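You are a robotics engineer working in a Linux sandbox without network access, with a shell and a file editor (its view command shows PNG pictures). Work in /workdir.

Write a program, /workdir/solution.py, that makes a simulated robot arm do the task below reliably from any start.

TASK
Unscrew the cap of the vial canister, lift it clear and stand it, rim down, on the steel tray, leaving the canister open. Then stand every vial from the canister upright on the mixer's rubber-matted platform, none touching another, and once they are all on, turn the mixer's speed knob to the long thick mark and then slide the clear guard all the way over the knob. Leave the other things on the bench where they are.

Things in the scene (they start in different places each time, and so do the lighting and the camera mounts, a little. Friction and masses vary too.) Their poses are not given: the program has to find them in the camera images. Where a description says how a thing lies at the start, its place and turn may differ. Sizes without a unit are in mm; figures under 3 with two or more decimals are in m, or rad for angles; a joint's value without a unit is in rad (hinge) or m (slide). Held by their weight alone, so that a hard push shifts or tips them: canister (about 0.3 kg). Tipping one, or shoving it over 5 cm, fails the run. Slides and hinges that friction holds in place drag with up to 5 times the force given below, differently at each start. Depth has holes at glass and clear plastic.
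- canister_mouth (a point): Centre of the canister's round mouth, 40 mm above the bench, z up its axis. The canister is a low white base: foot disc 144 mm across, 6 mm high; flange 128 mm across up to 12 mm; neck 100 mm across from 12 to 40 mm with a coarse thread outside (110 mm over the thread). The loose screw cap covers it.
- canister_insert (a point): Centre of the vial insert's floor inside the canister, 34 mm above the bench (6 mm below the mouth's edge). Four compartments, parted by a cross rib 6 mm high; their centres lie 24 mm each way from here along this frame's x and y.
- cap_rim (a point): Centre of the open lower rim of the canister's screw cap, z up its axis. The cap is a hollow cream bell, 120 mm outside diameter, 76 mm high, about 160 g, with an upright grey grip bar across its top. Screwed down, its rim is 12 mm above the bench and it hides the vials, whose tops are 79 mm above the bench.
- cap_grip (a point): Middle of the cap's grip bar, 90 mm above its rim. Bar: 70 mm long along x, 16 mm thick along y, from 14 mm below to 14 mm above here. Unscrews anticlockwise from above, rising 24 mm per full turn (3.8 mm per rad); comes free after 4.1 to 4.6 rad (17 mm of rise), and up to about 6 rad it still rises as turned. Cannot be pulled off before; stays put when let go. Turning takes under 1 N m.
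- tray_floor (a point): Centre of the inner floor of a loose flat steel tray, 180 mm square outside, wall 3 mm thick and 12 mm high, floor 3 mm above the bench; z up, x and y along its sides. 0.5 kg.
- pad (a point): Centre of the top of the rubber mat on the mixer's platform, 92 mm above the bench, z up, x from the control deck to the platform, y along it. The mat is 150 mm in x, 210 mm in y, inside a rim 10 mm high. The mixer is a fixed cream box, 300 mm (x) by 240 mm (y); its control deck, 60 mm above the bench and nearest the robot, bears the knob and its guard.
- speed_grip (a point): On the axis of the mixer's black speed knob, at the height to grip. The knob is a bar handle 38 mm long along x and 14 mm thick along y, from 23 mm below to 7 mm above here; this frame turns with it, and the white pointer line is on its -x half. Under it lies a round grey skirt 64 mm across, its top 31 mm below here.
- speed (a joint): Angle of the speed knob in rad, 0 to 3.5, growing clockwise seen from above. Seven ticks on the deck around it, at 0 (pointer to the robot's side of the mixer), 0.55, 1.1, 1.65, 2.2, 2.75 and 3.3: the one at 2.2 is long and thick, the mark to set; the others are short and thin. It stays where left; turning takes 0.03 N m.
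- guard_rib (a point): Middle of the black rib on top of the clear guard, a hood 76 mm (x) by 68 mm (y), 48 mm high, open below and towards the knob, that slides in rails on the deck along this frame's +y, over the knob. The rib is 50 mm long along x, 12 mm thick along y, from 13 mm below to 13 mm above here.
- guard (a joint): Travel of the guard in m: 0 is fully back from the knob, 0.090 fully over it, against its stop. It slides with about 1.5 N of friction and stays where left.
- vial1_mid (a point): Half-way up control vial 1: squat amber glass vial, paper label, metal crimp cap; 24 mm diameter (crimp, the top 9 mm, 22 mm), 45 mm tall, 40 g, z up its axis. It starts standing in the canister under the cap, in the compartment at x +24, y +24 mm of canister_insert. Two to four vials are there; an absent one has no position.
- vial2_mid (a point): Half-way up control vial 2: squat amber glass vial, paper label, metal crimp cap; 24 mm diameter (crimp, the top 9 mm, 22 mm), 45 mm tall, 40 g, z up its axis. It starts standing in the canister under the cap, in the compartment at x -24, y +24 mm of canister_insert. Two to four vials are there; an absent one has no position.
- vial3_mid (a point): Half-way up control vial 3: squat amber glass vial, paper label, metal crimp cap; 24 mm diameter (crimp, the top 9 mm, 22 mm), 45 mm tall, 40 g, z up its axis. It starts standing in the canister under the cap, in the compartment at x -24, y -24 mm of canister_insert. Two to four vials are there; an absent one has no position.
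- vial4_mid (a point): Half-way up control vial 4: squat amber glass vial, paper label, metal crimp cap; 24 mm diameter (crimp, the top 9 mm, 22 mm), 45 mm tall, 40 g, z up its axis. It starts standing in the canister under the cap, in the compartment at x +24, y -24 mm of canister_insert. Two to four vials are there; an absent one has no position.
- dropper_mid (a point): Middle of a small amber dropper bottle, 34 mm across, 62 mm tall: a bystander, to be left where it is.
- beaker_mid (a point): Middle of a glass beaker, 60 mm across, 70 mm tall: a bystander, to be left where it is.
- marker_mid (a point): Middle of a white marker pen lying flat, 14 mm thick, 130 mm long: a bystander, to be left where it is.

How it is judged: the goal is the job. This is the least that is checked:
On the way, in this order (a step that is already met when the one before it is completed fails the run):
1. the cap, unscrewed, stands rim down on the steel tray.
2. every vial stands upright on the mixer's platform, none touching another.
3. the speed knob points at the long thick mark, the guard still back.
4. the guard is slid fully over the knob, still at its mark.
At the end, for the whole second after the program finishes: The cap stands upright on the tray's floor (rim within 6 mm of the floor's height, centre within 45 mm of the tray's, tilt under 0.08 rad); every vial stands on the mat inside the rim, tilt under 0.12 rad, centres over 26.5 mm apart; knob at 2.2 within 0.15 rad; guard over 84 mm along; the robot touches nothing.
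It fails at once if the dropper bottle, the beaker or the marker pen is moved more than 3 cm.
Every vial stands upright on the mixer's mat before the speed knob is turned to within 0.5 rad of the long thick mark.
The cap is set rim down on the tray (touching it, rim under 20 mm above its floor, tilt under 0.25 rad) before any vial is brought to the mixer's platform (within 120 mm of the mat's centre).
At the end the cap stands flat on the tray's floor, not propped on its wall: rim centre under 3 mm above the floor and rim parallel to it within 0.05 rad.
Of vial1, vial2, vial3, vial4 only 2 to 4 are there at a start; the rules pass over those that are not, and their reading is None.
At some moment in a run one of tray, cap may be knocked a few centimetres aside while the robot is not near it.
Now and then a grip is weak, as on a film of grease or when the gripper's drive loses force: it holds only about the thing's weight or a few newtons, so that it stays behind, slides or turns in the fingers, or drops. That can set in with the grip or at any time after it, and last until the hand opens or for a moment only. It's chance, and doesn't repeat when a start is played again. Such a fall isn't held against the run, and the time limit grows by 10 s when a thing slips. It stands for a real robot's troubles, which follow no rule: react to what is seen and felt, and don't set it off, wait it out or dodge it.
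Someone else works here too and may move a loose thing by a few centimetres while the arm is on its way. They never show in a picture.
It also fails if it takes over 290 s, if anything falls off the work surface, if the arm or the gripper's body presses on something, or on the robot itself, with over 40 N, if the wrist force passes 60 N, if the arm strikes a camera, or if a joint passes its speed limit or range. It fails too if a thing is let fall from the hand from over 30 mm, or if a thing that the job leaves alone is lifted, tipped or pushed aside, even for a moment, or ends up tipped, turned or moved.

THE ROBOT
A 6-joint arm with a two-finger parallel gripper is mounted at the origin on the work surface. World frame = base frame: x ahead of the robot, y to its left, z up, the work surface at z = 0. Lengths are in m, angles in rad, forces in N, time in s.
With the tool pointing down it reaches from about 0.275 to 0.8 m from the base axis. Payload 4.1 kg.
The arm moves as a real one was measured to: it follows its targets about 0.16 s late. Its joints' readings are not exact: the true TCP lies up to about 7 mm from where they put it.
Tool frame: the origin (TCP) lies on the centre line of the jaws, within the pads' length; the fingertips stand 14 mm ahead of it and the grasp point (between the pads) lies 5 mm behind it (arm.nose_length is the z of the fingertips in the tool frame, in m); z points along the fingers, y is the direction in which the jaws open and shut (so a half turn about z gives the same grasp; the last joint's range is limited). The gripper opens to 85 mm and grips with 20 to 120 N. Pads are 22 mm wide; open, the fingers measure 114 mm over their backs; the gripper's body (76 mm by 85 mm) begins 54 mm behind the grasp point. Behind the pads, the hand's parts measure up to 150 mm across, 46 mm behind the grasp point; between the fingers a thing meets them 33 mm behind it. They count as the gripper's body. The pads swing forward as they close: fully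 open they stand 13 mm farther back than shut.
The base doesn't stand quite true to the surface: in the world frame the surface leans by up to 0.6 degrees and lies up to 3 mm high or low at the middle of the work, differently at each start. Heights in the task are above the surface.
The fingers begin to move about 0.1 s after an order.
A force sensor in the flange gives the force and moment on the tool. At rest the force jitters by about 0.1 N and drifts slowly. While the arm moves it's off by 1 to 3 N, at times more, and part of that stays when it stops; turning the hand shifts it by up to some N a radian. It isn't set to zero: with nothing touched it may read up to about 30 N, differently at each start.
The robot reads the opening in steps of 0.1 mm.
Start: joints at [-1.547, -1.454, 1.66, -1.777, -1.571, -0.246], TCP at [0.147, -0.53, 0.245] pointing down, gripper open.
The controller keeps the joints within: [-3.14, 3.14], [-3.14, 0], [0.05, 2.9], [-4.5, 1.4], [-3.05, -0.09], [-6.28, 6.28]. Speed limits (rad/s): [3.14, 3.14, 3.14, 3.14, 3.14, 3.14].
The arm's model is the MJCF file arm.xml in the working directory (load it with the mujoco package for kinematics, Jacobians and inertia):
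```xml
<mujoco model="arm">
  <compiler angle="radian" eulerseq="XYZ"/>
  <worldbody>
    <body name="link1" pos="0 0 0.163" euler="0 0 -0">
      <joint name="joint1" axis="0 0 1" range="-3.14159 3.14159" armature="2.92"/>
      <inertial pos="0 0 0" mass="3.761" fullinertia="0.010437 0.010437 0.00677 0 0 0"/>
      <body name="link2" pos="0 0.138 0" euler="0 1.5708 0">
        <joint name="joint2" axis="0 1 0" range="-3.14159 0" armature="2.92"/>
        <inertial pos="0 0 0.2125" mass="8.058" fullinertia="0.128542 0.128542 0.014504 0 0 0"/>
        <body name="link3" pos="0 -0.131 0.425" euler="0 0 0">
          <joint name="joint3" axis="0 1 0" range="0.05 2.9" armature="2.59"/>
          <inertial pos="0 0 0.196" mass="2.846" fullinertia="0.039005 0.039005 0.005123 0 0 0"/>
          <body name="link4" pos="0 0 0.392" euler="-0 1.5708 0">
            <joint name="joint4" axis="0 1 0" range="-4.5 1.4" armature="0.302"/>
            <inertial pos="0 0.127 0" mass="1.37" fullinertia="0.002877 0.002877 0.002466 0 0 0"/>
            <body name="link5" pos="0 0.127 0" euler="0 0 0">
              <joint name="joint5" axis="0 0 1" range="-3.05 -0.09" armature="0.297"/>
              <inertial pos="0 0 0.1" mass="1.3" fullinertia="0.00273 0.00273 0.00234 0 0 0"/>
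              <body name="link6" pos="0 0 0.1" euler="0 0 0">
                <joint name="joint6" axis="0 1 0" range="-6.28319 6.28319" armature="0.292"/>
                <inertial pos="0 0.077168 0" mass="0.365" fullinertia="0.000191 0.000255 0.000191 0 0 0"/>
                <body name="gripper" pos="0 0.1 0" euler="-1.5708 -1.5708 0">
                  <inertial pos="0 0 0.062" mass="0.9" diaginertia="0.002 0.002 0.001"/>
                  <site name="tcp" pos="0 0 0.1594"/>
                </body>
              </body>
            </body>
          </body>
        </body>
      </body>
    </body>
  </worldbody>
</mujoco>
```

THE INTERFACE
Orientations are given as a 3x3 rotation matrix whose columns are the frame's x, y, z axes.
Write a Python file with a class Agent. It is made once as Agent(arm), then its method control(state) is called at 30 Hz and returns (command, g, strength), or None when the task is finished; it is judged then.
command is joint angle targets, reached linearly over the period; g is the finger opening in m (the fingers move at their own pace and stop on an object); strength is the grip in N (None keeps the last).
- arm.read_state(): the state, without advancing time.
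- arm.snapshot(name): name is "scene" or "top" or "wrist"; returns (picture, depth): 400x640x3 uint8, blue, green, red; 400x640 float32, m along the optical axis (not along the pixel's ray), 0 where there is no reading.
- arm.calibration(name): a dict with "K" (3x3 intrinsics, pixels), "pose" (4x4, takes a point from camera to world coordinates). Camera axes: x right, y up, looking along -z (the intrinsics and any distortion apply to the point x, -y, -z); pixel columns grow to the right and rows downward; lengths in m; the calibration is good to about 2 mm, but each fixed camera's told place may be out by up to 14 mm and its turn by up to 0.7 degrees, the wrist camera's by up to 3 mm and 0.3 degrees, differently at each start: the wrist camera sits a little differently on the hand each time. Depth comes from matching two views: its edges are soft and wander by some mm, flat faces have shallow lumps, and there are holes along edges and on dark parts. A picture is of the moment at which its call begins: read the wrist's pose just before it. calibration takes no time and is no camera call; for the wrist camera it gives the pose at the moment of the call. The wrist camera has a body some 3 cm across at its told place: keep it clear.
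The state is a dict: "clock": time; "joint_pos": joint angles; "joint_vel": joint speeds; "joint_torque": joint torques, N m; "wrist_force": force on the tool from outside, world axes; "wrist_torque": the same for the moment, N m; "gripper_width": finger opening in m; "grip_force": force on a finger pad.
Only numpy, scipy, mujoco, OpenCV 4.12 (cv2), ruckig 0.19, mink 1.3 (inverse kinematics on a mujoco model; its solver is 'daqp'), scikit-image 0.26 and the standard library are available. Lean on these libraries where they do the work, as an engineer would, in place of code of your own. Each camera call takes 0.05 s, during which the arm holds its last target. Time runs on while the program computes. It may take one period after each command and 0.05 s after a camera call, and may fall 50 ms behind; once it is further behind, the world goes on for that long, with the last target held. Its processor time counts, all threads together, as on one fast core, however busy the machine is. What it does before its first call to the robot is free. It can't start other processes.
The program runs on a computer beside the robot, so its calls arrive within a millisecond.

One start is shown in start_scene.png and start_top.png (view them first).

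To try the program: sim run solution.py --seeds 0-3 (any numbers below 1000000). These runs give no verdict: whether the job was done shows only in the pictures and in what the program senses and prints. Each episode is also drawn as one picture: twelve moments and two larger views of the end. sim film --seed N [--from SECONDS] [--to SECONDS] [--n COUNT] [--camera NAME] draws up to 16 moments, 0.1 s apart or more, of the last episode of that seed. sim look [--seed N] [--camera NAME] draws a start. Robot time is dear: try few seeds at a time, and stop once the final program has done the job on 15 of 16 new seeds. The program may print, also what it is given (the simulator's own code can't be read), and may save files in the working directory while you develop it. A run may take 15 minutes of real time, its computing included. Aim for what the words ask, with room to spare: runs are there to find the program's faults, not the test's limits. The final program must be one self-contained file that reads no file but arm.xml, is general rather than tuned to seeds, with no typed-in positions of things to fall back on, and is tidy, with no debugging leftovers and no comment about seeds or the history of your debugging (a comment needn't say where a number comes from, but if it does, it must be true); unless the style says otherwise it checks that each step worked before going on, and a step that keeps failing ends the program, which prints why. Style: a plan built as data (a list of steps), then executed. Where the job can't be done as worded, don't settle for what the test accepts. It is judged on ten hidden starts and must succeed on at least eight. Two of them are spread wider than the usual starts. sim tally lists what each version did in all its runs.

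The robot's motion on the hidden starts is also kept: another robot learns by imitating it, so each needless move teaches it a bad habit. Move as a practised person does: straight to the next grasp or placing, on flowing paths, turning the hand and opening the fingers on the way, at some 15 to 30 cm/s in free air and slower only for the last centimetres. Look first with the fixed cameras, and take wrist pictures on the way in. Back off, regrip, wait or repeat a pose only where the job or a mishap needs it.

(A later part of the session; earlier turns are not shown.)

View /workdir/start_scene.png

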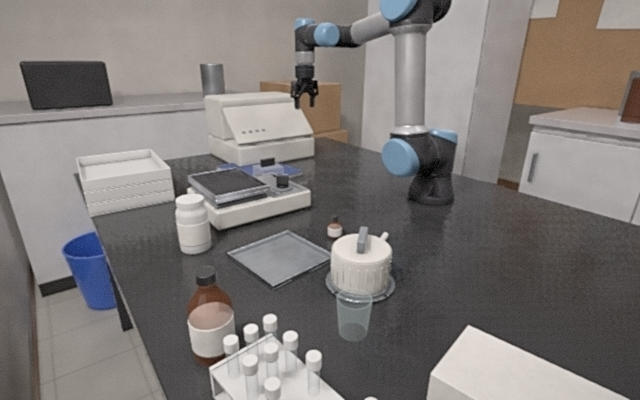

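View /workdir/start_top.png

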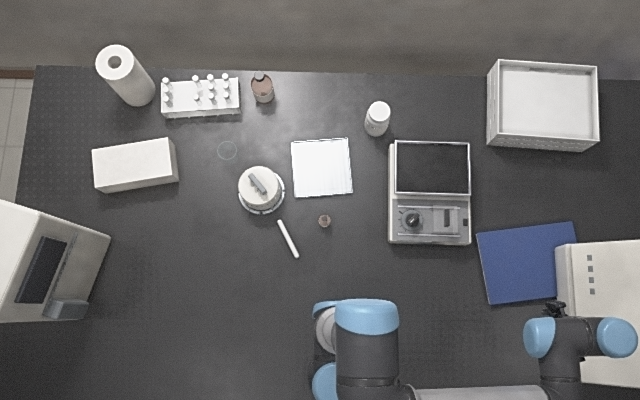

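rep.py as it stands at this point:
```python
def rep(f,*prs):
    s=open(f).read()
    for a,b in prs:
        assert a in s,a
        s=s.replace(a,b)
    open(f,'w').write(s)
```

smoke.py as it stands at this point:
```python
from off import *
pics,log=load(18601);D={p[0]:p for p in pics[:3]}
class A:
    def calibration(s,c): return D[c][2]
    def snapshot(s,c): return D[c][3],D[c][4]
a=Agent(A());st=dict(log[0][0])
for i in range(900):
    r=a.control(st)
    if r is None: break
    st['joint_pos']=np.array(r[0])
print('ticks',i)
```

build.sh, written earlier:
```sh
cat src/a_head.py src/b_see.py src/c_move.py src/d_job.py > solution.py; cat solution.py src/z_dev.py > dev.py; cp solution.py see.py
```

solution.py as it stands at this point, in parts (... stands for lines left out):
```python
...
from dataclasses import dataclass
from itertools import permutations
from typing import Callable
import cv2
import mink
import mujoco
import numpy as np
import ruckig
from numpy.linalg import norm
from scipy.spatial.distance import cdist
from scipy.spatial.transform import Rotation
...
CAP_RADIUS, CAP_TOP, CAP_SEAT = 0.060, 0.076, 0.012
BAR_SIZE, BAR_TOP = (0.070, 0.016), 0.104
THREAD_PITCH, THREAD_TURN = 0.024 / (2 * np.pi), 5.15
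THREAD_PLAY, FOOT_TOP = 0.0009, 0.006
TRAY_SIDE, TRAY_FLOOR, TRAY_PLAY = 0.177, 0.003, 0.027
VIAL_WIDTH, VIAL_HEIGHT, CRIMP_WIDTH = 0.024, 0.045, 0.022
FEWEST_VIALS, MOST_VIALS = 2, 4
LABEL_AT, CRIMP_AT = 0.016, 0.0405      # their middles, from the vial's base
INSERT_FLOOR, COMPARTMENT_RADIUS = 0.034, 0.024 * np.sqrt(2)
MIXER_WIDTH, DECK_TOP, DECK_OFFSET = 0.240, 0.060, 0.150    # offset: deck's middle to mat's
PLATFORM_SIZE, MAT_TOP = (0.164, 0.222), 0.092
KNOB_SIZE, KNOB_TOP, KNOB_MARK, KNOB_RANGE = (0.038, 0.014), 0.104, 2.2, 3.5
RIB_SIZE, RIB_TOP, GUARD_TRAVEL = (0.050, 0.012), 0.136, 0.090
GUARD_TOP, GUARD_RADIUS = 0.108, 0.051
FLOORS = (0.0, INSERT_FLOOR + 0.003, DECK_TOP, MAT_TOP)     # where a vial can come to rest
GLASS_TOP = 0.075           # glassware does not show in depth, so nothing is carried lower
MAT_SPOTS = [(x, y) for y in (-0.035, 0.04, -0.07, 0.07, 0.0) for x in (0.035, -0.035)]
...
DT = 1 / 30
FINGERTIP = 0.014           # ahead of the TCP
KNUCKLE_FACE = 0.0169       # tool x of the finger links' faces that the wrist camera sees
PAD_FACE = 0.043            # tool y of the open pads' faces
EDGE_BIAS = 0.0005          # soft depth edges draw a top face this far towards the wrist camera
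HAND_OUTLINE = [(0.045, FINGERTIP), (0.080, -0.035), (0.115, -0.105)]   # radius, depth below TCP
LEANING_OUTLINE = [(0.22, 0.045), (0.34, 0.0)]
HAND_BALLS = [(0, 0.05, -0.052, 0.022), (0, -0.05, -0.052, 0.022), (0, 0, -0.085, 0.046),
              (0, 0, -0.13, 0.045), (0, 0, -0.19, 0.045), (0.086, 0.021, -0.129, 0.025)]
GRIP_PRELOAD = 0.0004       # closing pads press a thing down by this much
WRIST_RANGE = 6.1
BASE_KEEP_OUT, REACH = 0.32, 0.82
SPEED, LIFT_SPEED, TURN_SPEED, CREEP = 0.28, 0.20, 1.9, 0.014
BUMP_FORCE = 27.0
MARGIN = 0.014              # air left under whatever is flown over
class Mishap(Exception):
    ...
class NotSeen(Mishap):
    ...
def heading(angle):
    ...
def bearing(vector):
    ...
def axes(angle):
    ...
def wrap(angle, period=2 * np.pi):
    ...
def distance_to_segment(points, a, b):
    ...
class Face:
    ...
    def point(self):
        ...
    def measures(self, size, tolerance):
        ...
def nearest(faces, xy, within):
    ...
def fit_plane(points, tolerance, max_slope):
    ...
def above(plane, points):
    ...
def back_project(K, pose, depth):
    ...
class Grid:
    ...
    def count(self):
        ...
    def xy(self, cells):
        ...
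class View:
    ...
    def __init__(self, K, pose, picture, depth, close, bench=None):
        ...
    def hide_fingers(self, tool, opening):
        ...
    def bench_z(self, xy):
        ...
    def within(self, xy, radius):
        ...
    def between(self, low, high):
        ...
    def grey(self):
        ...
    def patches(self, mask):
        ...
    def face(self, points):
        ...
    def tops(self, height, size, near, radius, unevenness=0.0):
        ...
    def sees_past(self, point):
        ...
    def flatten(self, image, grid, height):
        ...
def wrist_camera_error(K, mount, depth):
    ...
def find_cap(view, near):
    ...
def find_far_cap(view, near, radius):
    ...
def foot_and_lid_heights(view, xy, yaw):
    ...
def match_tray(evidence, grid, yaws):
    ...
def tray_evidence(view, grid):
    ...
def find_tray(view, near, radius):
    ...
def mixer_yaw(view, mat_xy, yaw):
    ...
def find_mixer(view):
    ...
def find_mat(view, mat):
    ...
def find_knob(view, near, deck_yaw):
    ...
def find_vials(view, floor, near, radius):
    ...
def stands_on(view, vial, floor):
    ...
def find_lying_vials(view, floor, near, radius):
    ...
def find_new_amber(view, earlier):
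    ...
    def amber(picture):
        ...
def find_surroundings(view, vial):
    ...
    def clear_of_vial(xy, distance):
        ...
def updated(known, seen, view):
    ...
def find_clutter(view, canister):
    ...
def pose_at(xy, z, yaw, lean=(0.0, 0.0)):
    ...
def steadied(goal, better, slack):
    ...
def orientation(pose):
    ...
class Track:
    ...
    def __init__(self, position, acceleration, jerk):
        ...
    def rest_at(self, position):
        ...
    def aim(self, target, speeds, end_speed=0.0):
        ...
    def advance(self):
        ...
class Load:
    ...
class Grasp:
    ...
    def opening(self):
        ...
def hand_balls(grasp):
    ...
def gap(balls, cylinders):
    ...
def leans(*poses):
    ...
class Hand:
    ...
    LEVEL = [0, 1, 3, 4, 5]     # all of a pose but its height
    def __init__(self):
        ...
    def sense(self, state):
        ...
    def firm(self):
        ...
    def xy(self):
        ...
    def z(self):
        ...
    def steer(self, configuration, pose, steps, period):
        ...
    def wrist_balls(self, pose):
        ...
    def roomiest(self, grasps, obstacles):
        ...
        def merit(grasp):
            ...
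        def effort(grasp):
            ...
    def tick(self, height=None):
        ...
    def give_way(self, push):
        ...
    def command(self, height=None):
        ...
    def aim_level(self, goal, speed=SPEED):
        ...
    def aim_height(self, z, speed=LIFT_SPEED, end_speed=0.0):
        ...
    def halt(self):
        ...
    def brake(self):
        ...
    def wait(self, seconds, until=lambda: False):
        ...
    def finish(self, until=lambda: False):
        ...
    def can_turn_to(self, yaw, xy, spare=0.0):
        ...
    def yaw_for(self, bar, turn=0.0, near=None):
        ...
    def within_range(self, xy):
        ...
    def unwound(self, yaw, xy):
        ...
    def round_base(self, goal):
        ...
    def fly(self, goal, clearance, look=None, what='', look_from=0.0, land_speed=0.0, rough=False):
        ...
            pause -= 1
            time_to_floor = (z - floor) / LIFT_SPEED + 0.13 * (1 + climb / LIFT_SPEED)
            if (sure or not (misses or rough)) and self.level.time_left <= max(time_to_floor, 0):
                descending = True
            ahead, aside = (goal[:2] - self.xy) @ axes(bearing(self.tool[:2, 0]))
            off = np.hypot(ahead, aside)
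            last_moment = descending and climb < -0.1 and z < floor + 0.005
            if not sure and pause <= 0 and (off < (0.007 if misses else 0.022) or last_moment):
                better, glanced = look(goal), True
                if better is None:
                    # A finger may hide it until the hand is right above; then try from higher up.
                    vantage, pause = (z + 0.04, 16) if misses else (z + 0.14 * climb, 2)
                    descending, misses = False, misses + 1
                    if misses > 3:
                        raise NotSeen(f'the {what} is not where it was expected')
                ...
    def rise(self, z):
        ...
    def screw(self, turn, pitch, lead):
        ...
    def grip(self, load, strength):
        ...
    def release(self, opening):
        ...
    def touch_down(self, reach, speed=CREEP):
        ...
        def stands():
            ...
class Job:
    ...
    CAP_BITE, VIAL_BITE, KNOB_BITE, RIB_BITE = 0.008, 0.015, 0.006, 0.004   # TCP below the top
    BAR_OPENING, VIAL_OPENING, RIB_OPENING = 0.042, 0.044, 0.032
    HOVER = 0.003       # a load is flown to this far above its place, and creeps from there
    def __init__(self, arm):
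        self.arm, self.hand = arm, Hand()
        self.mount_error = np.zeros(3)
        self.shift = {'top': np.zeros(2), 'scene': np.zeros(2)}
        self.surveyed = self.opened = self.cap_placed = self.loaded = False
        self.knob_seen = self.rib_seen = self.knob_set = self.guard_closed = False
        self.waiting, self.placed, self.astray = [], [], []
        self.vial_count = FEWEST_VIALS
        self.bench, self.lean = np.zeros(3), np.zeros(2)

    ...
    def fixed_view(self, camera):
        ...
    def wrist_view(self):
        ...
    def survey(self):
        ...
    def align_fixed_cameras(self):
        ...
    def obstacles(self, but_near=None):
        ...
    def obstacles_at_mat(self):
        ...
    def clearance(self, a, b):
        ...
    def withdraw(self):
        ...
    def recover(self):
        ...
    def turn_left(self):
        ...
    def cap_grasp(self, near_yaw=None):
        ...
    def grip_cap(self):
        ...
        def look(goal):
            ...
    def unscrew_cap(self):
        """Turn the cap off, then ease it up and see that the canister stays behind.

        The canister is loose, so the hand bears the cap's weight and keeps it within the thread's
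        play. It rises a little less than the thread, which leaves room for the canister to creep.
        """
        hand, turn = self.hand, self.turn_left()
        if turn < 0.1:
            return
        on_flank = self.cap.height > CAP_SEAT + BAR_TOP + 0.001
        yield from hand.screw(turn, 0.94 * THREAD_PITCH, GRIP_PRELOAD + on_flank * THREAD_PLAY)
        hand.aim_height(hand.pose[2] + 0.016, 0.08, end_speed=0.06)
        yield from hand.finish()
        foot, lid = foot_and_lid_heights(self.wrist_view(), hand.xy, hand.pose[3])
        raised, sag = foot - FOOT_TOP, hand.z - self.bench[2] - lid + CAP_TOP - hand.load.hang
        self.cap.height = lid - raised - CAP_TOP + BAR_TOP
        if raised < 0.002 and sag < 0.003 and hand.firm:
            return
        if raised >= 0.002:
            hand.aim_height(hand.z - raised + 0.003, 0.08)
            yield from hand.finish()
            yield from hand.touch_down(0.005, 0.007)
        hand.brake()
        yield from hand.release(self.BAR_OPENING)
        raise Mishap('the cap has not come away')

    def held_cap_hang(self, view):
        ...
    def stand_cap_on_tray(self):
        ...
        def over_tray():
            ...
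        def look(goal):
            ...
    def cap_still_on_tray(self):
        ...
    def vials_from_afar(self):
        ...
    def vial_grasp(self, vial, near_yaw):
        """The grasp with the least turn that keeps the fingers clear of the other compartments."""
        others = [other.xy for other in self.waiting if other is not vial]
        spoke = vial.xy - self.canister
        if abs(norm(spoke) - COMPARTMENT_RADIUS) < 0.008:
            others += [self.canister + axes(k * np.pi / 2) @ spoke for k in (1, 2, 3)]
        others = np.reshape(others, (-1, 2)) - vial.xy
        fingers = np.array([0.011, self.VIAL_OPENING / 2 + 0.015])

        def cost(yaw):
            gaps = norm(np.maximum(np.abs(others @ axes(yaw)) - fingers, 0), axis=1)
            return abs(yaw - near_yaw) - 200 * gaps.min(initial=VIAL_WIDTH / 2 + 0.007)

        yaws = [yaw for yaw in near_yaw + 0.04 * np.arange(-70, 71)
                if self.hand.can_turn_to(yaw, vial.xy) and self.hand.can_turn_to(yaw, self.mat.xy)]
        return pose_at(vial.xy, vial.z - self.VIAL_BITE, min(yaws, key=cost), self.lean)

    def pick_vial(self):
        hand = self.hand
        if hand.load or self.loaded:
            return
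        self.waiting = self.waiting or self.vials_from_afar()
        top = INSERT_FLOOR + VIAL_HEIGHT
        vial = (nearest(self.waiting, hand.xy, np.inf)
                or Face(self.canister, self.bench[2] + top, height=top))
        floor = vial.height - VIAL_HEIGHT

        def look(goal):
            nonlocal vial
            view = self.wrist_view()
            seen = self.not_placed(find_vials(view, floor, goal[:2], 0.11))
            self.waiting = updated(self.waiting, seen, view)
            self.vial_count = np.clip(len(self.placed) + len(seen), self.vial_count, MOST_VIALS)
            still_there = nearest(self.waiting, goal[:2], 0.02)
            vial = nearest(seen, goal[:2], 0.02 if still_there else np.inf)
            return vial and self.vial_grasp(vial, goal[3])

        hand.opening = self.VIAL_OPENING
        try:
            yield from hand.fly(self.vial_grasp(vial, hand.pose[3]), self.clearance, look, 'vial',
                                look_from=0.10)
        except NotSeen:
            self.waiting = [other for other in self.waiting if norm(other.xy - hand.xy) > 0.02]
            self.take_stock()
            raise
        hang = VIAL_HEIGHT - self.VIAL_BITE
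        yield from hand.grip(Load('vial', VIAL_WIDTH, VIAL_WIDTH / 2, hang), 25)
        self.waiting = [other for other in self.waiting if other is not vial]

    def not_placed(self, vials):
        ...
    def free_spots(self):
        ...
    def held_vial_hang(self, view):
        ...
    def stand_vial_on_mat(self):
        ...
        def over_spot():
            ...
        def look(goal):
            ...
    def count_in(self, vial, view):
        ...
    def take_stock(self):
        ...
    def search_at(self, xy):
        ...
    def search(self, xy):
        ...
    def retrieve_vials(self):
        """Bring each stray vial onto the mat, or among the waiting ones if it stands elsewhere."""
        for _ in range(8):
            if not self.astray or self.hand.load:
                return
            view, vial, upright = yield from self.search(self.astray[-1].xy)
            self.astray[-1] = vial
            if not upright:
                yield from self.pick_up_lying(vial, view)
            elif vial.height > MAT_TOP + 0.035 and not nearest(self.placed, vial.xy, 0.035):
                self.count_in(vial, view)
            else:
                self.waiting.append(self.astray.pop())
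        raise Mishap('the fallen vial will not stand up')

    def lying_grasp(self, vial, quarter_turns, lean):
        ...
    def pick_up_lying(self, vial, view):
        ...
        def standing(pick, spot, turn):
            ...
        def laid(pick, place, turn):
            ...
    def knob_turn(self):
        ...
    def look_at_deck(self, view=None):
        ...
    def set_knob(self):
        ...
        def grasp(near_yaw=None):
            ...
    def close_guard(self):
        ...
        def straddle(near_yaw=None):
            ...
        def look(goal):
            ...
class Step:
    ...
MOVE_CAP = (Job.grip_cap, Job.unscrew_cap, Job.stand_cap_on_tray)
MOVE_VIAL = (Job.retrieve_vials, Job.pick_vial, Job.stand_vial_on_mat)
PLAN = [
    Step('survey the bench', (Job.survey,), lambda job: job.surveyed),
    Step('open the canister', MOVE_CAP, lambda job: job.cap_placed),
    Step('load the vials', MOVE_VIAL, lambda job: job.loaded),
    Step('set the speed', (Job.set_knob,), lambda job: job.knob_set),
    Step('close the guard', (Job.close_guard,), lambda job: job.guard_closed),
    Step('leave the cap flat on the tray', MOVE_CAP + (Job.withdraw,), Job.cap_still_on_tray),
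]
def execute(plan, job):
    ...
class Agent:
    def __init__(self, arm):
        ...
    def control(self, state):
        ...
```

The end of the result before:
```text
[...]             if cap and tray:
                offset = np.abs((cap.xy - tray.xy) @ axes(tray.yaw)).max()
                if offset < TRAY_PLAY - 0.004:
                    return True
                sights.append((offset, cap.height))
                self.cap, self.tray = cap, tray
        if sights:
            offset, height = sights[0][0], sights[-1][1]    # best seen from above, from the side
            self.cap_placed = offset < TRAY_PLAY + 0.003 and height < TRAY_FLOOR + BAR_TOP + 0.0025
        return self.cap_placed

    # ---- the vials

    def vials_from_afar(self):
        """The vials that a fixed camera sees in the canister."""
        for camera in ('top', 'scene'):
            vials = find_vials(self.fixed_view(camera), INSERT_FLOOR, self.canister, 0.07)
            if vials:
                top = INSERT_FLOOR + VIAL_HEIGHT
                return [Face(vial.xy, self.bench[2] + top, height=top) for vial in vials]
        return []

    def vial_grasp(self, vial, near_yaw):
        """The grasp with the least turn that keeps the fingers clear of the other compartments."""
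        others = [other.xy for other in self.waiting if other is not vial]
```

```bash
cd /workdir; python - <<'E'
from rep import rep
rep('src/c_move.py',("""            if not sure and pause <= 0 and (off < (0.007 if misses else 0.022) or last_moment):
""","""            look_due = (off < 0.007 and pause <= 0) if misses else (off < 0.022 or last_moment)
            if not sure and look_due:
"""))
rep('src/d_job.py',("""        hand.aim_height(hand.pose[2] + 0.016, 0.08, end_speed=0.06)
""","""        unscrewed_z = hand.pose[2]
        hand.aim_height(unscrewed_z + 0.014, 0.07, end_speed=0.05)
"""),
("""        self.cap.height = lid - raised - CAP_TOP + BAR_TOP
        if raised < 0.002 and sag < 0.003 and hand.firm:
            return
        if raised >= 0.002:
            hand.aim_height(hand.z - raised + 0.003, 0.08)
            yield from hand.finish()
            yield from hand.touch_down(0.005, 0.007)
        hand.brake()
""","""        self.cap.height = lid - raised - CAP_TOP + BAR_TOP
        if raised < 0.002 and sag < 0.003 and hand.firm:
            return
        rest_z = hand.z - raised if raised >= 0.002 else unscrewed_z + max(sag, 0.0)
        hand.aim_height(rest_z + 0.003, 0.07)
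        yield from hand.finish()
        yield from hand.touch_down(0.005, 0.007)
"""),
("""            else:
                self.waiting.append(self.astray.pop())
""","""            else:
                nearby, _ = find_surroundings(view, vial)
                self.crowd = nearby[nearby[:, 2] > vial.z - self.VIAL_BITE - FINGERTIP, :2]
                self.waiting.append(self.astray.pop())
"""),
("        self.waiting = [other for other in self.waiting if other is not vial]\n","        self.waiting, self.crowd = [other for other in self.waiting if other is not vial], []\n"),
("        self.waiting, self.placed, self.astray = [], [], []\n","        self.waiting, self.placed, self.astray = [], [], []     # vials: to fetch, on the mat, lost\n        self.crowd = []     # points of the things round a vial that has landed upright\n"),
("""        others = [other.xy for other in self.waiting if other is not vial]
""","""        others = [other.xy for other in self.waiting if other is not vial]
        others += [xy for xy in self.crowd if norm(xy - vial.xy) < 0.06]
"""),("clear of the other compartments","clear of the vial's neighbours"))
rep('src/a_head.py',("HAND_BALLS =","# Balls round knuckles, body, flange and camera: x, y, z in the tool frame, and radius.\nHAND_BALLS ="))
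E
cat > src/inj3.py <<'E'
_I={}
def _inject(job,st,r):
    h=job.hand;n=h.load and h.load.name
    if n in('cap','vial') and n not in _I and h.lift.input.current_velocity[0]>.005: _I[n]=[h.z,h.load]
    if n in _I and _I[n][1] is h.load and h.z<_I[n][0]+.028: return r[0],h.load.width+.002,r[2]
    return r
E
sh build.sh; python smoke.py | tail -1; cat dev.py src/inj3.py > ex3.py;  mv data/r_* old/; sim run ex3.py --seeds 30,31; grep foot_and data/*.txt; awk 'length>100' solution.py
```

```text
ticks 326
seed 30: ran (39.96 s, 0.46 s of it while the program computed)
  peaks (forces smoothed over 0.04 s; joint_speed as a share of its limit): {'wrist_N': 19.94, 'joint_speed': 0.6}
  printed:
    data/r_222525465_19854
    9.6 Trying again to open the canister: the cap has not come away.
    18.4 Trying again to load the vials: the vial slipped.
    38.4 Done.
    38.4 vials 2 knob err -0.026 rib-knob [0.6773 0.4294] cap-tray [-3.0906 -0.0238] mount [-0.349  -0.9259  0.    ] shift [12.8185 -5.3294]
seed 31: ran (62.3 s, 0.57 s of it while the program computed)
  peaks (forces smoothed over 0.04 s; joint_speed as a share of its limit): {'wrist_N': 17.57, 'joint_speed': 0.6}; upsets: ['tray was moved 18 mm at 15.8 s', 'cap knocked at 37.9 s']
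  printed:
    data/r_222533873_19853
    9.8 Trying again to open the canister: the cap has not come away.
    21.8 Trying again to load the vials: the vial slipped.
    60.7 Done.
    60.7 vials 4 knob err -0.013 rib-knob [-0.3882 -0.079 ] cap-tray [26.5837 -0.9013] mount [3.3443 1.0071 0.    ] shift [-15.0801  -5.8589]
seed 30 drawn, picture: /workdir/pics/film_49_30.png
seed 31 drawn, picture: /workdir/pics/film_49_31.png
2 run
data/r_222525465_19854.txt:7.94     foot_and_lid_heights [0.0060715763829648495; 0.10652275383472443]
data/r_222525465_19854.txt:12.14     foot_and_lid_heights [0.006199223920702934; 0.11546828597784042]
data/r_222533873_19853.txt:8.32     foot_and_lid_heights [0.006072281859815121; 0.10625161230564117]
data/r_222533873_19853.txt:14.17     foot_and_lid_heights [0.0061477068811655045; 0.11543162167072296]
```

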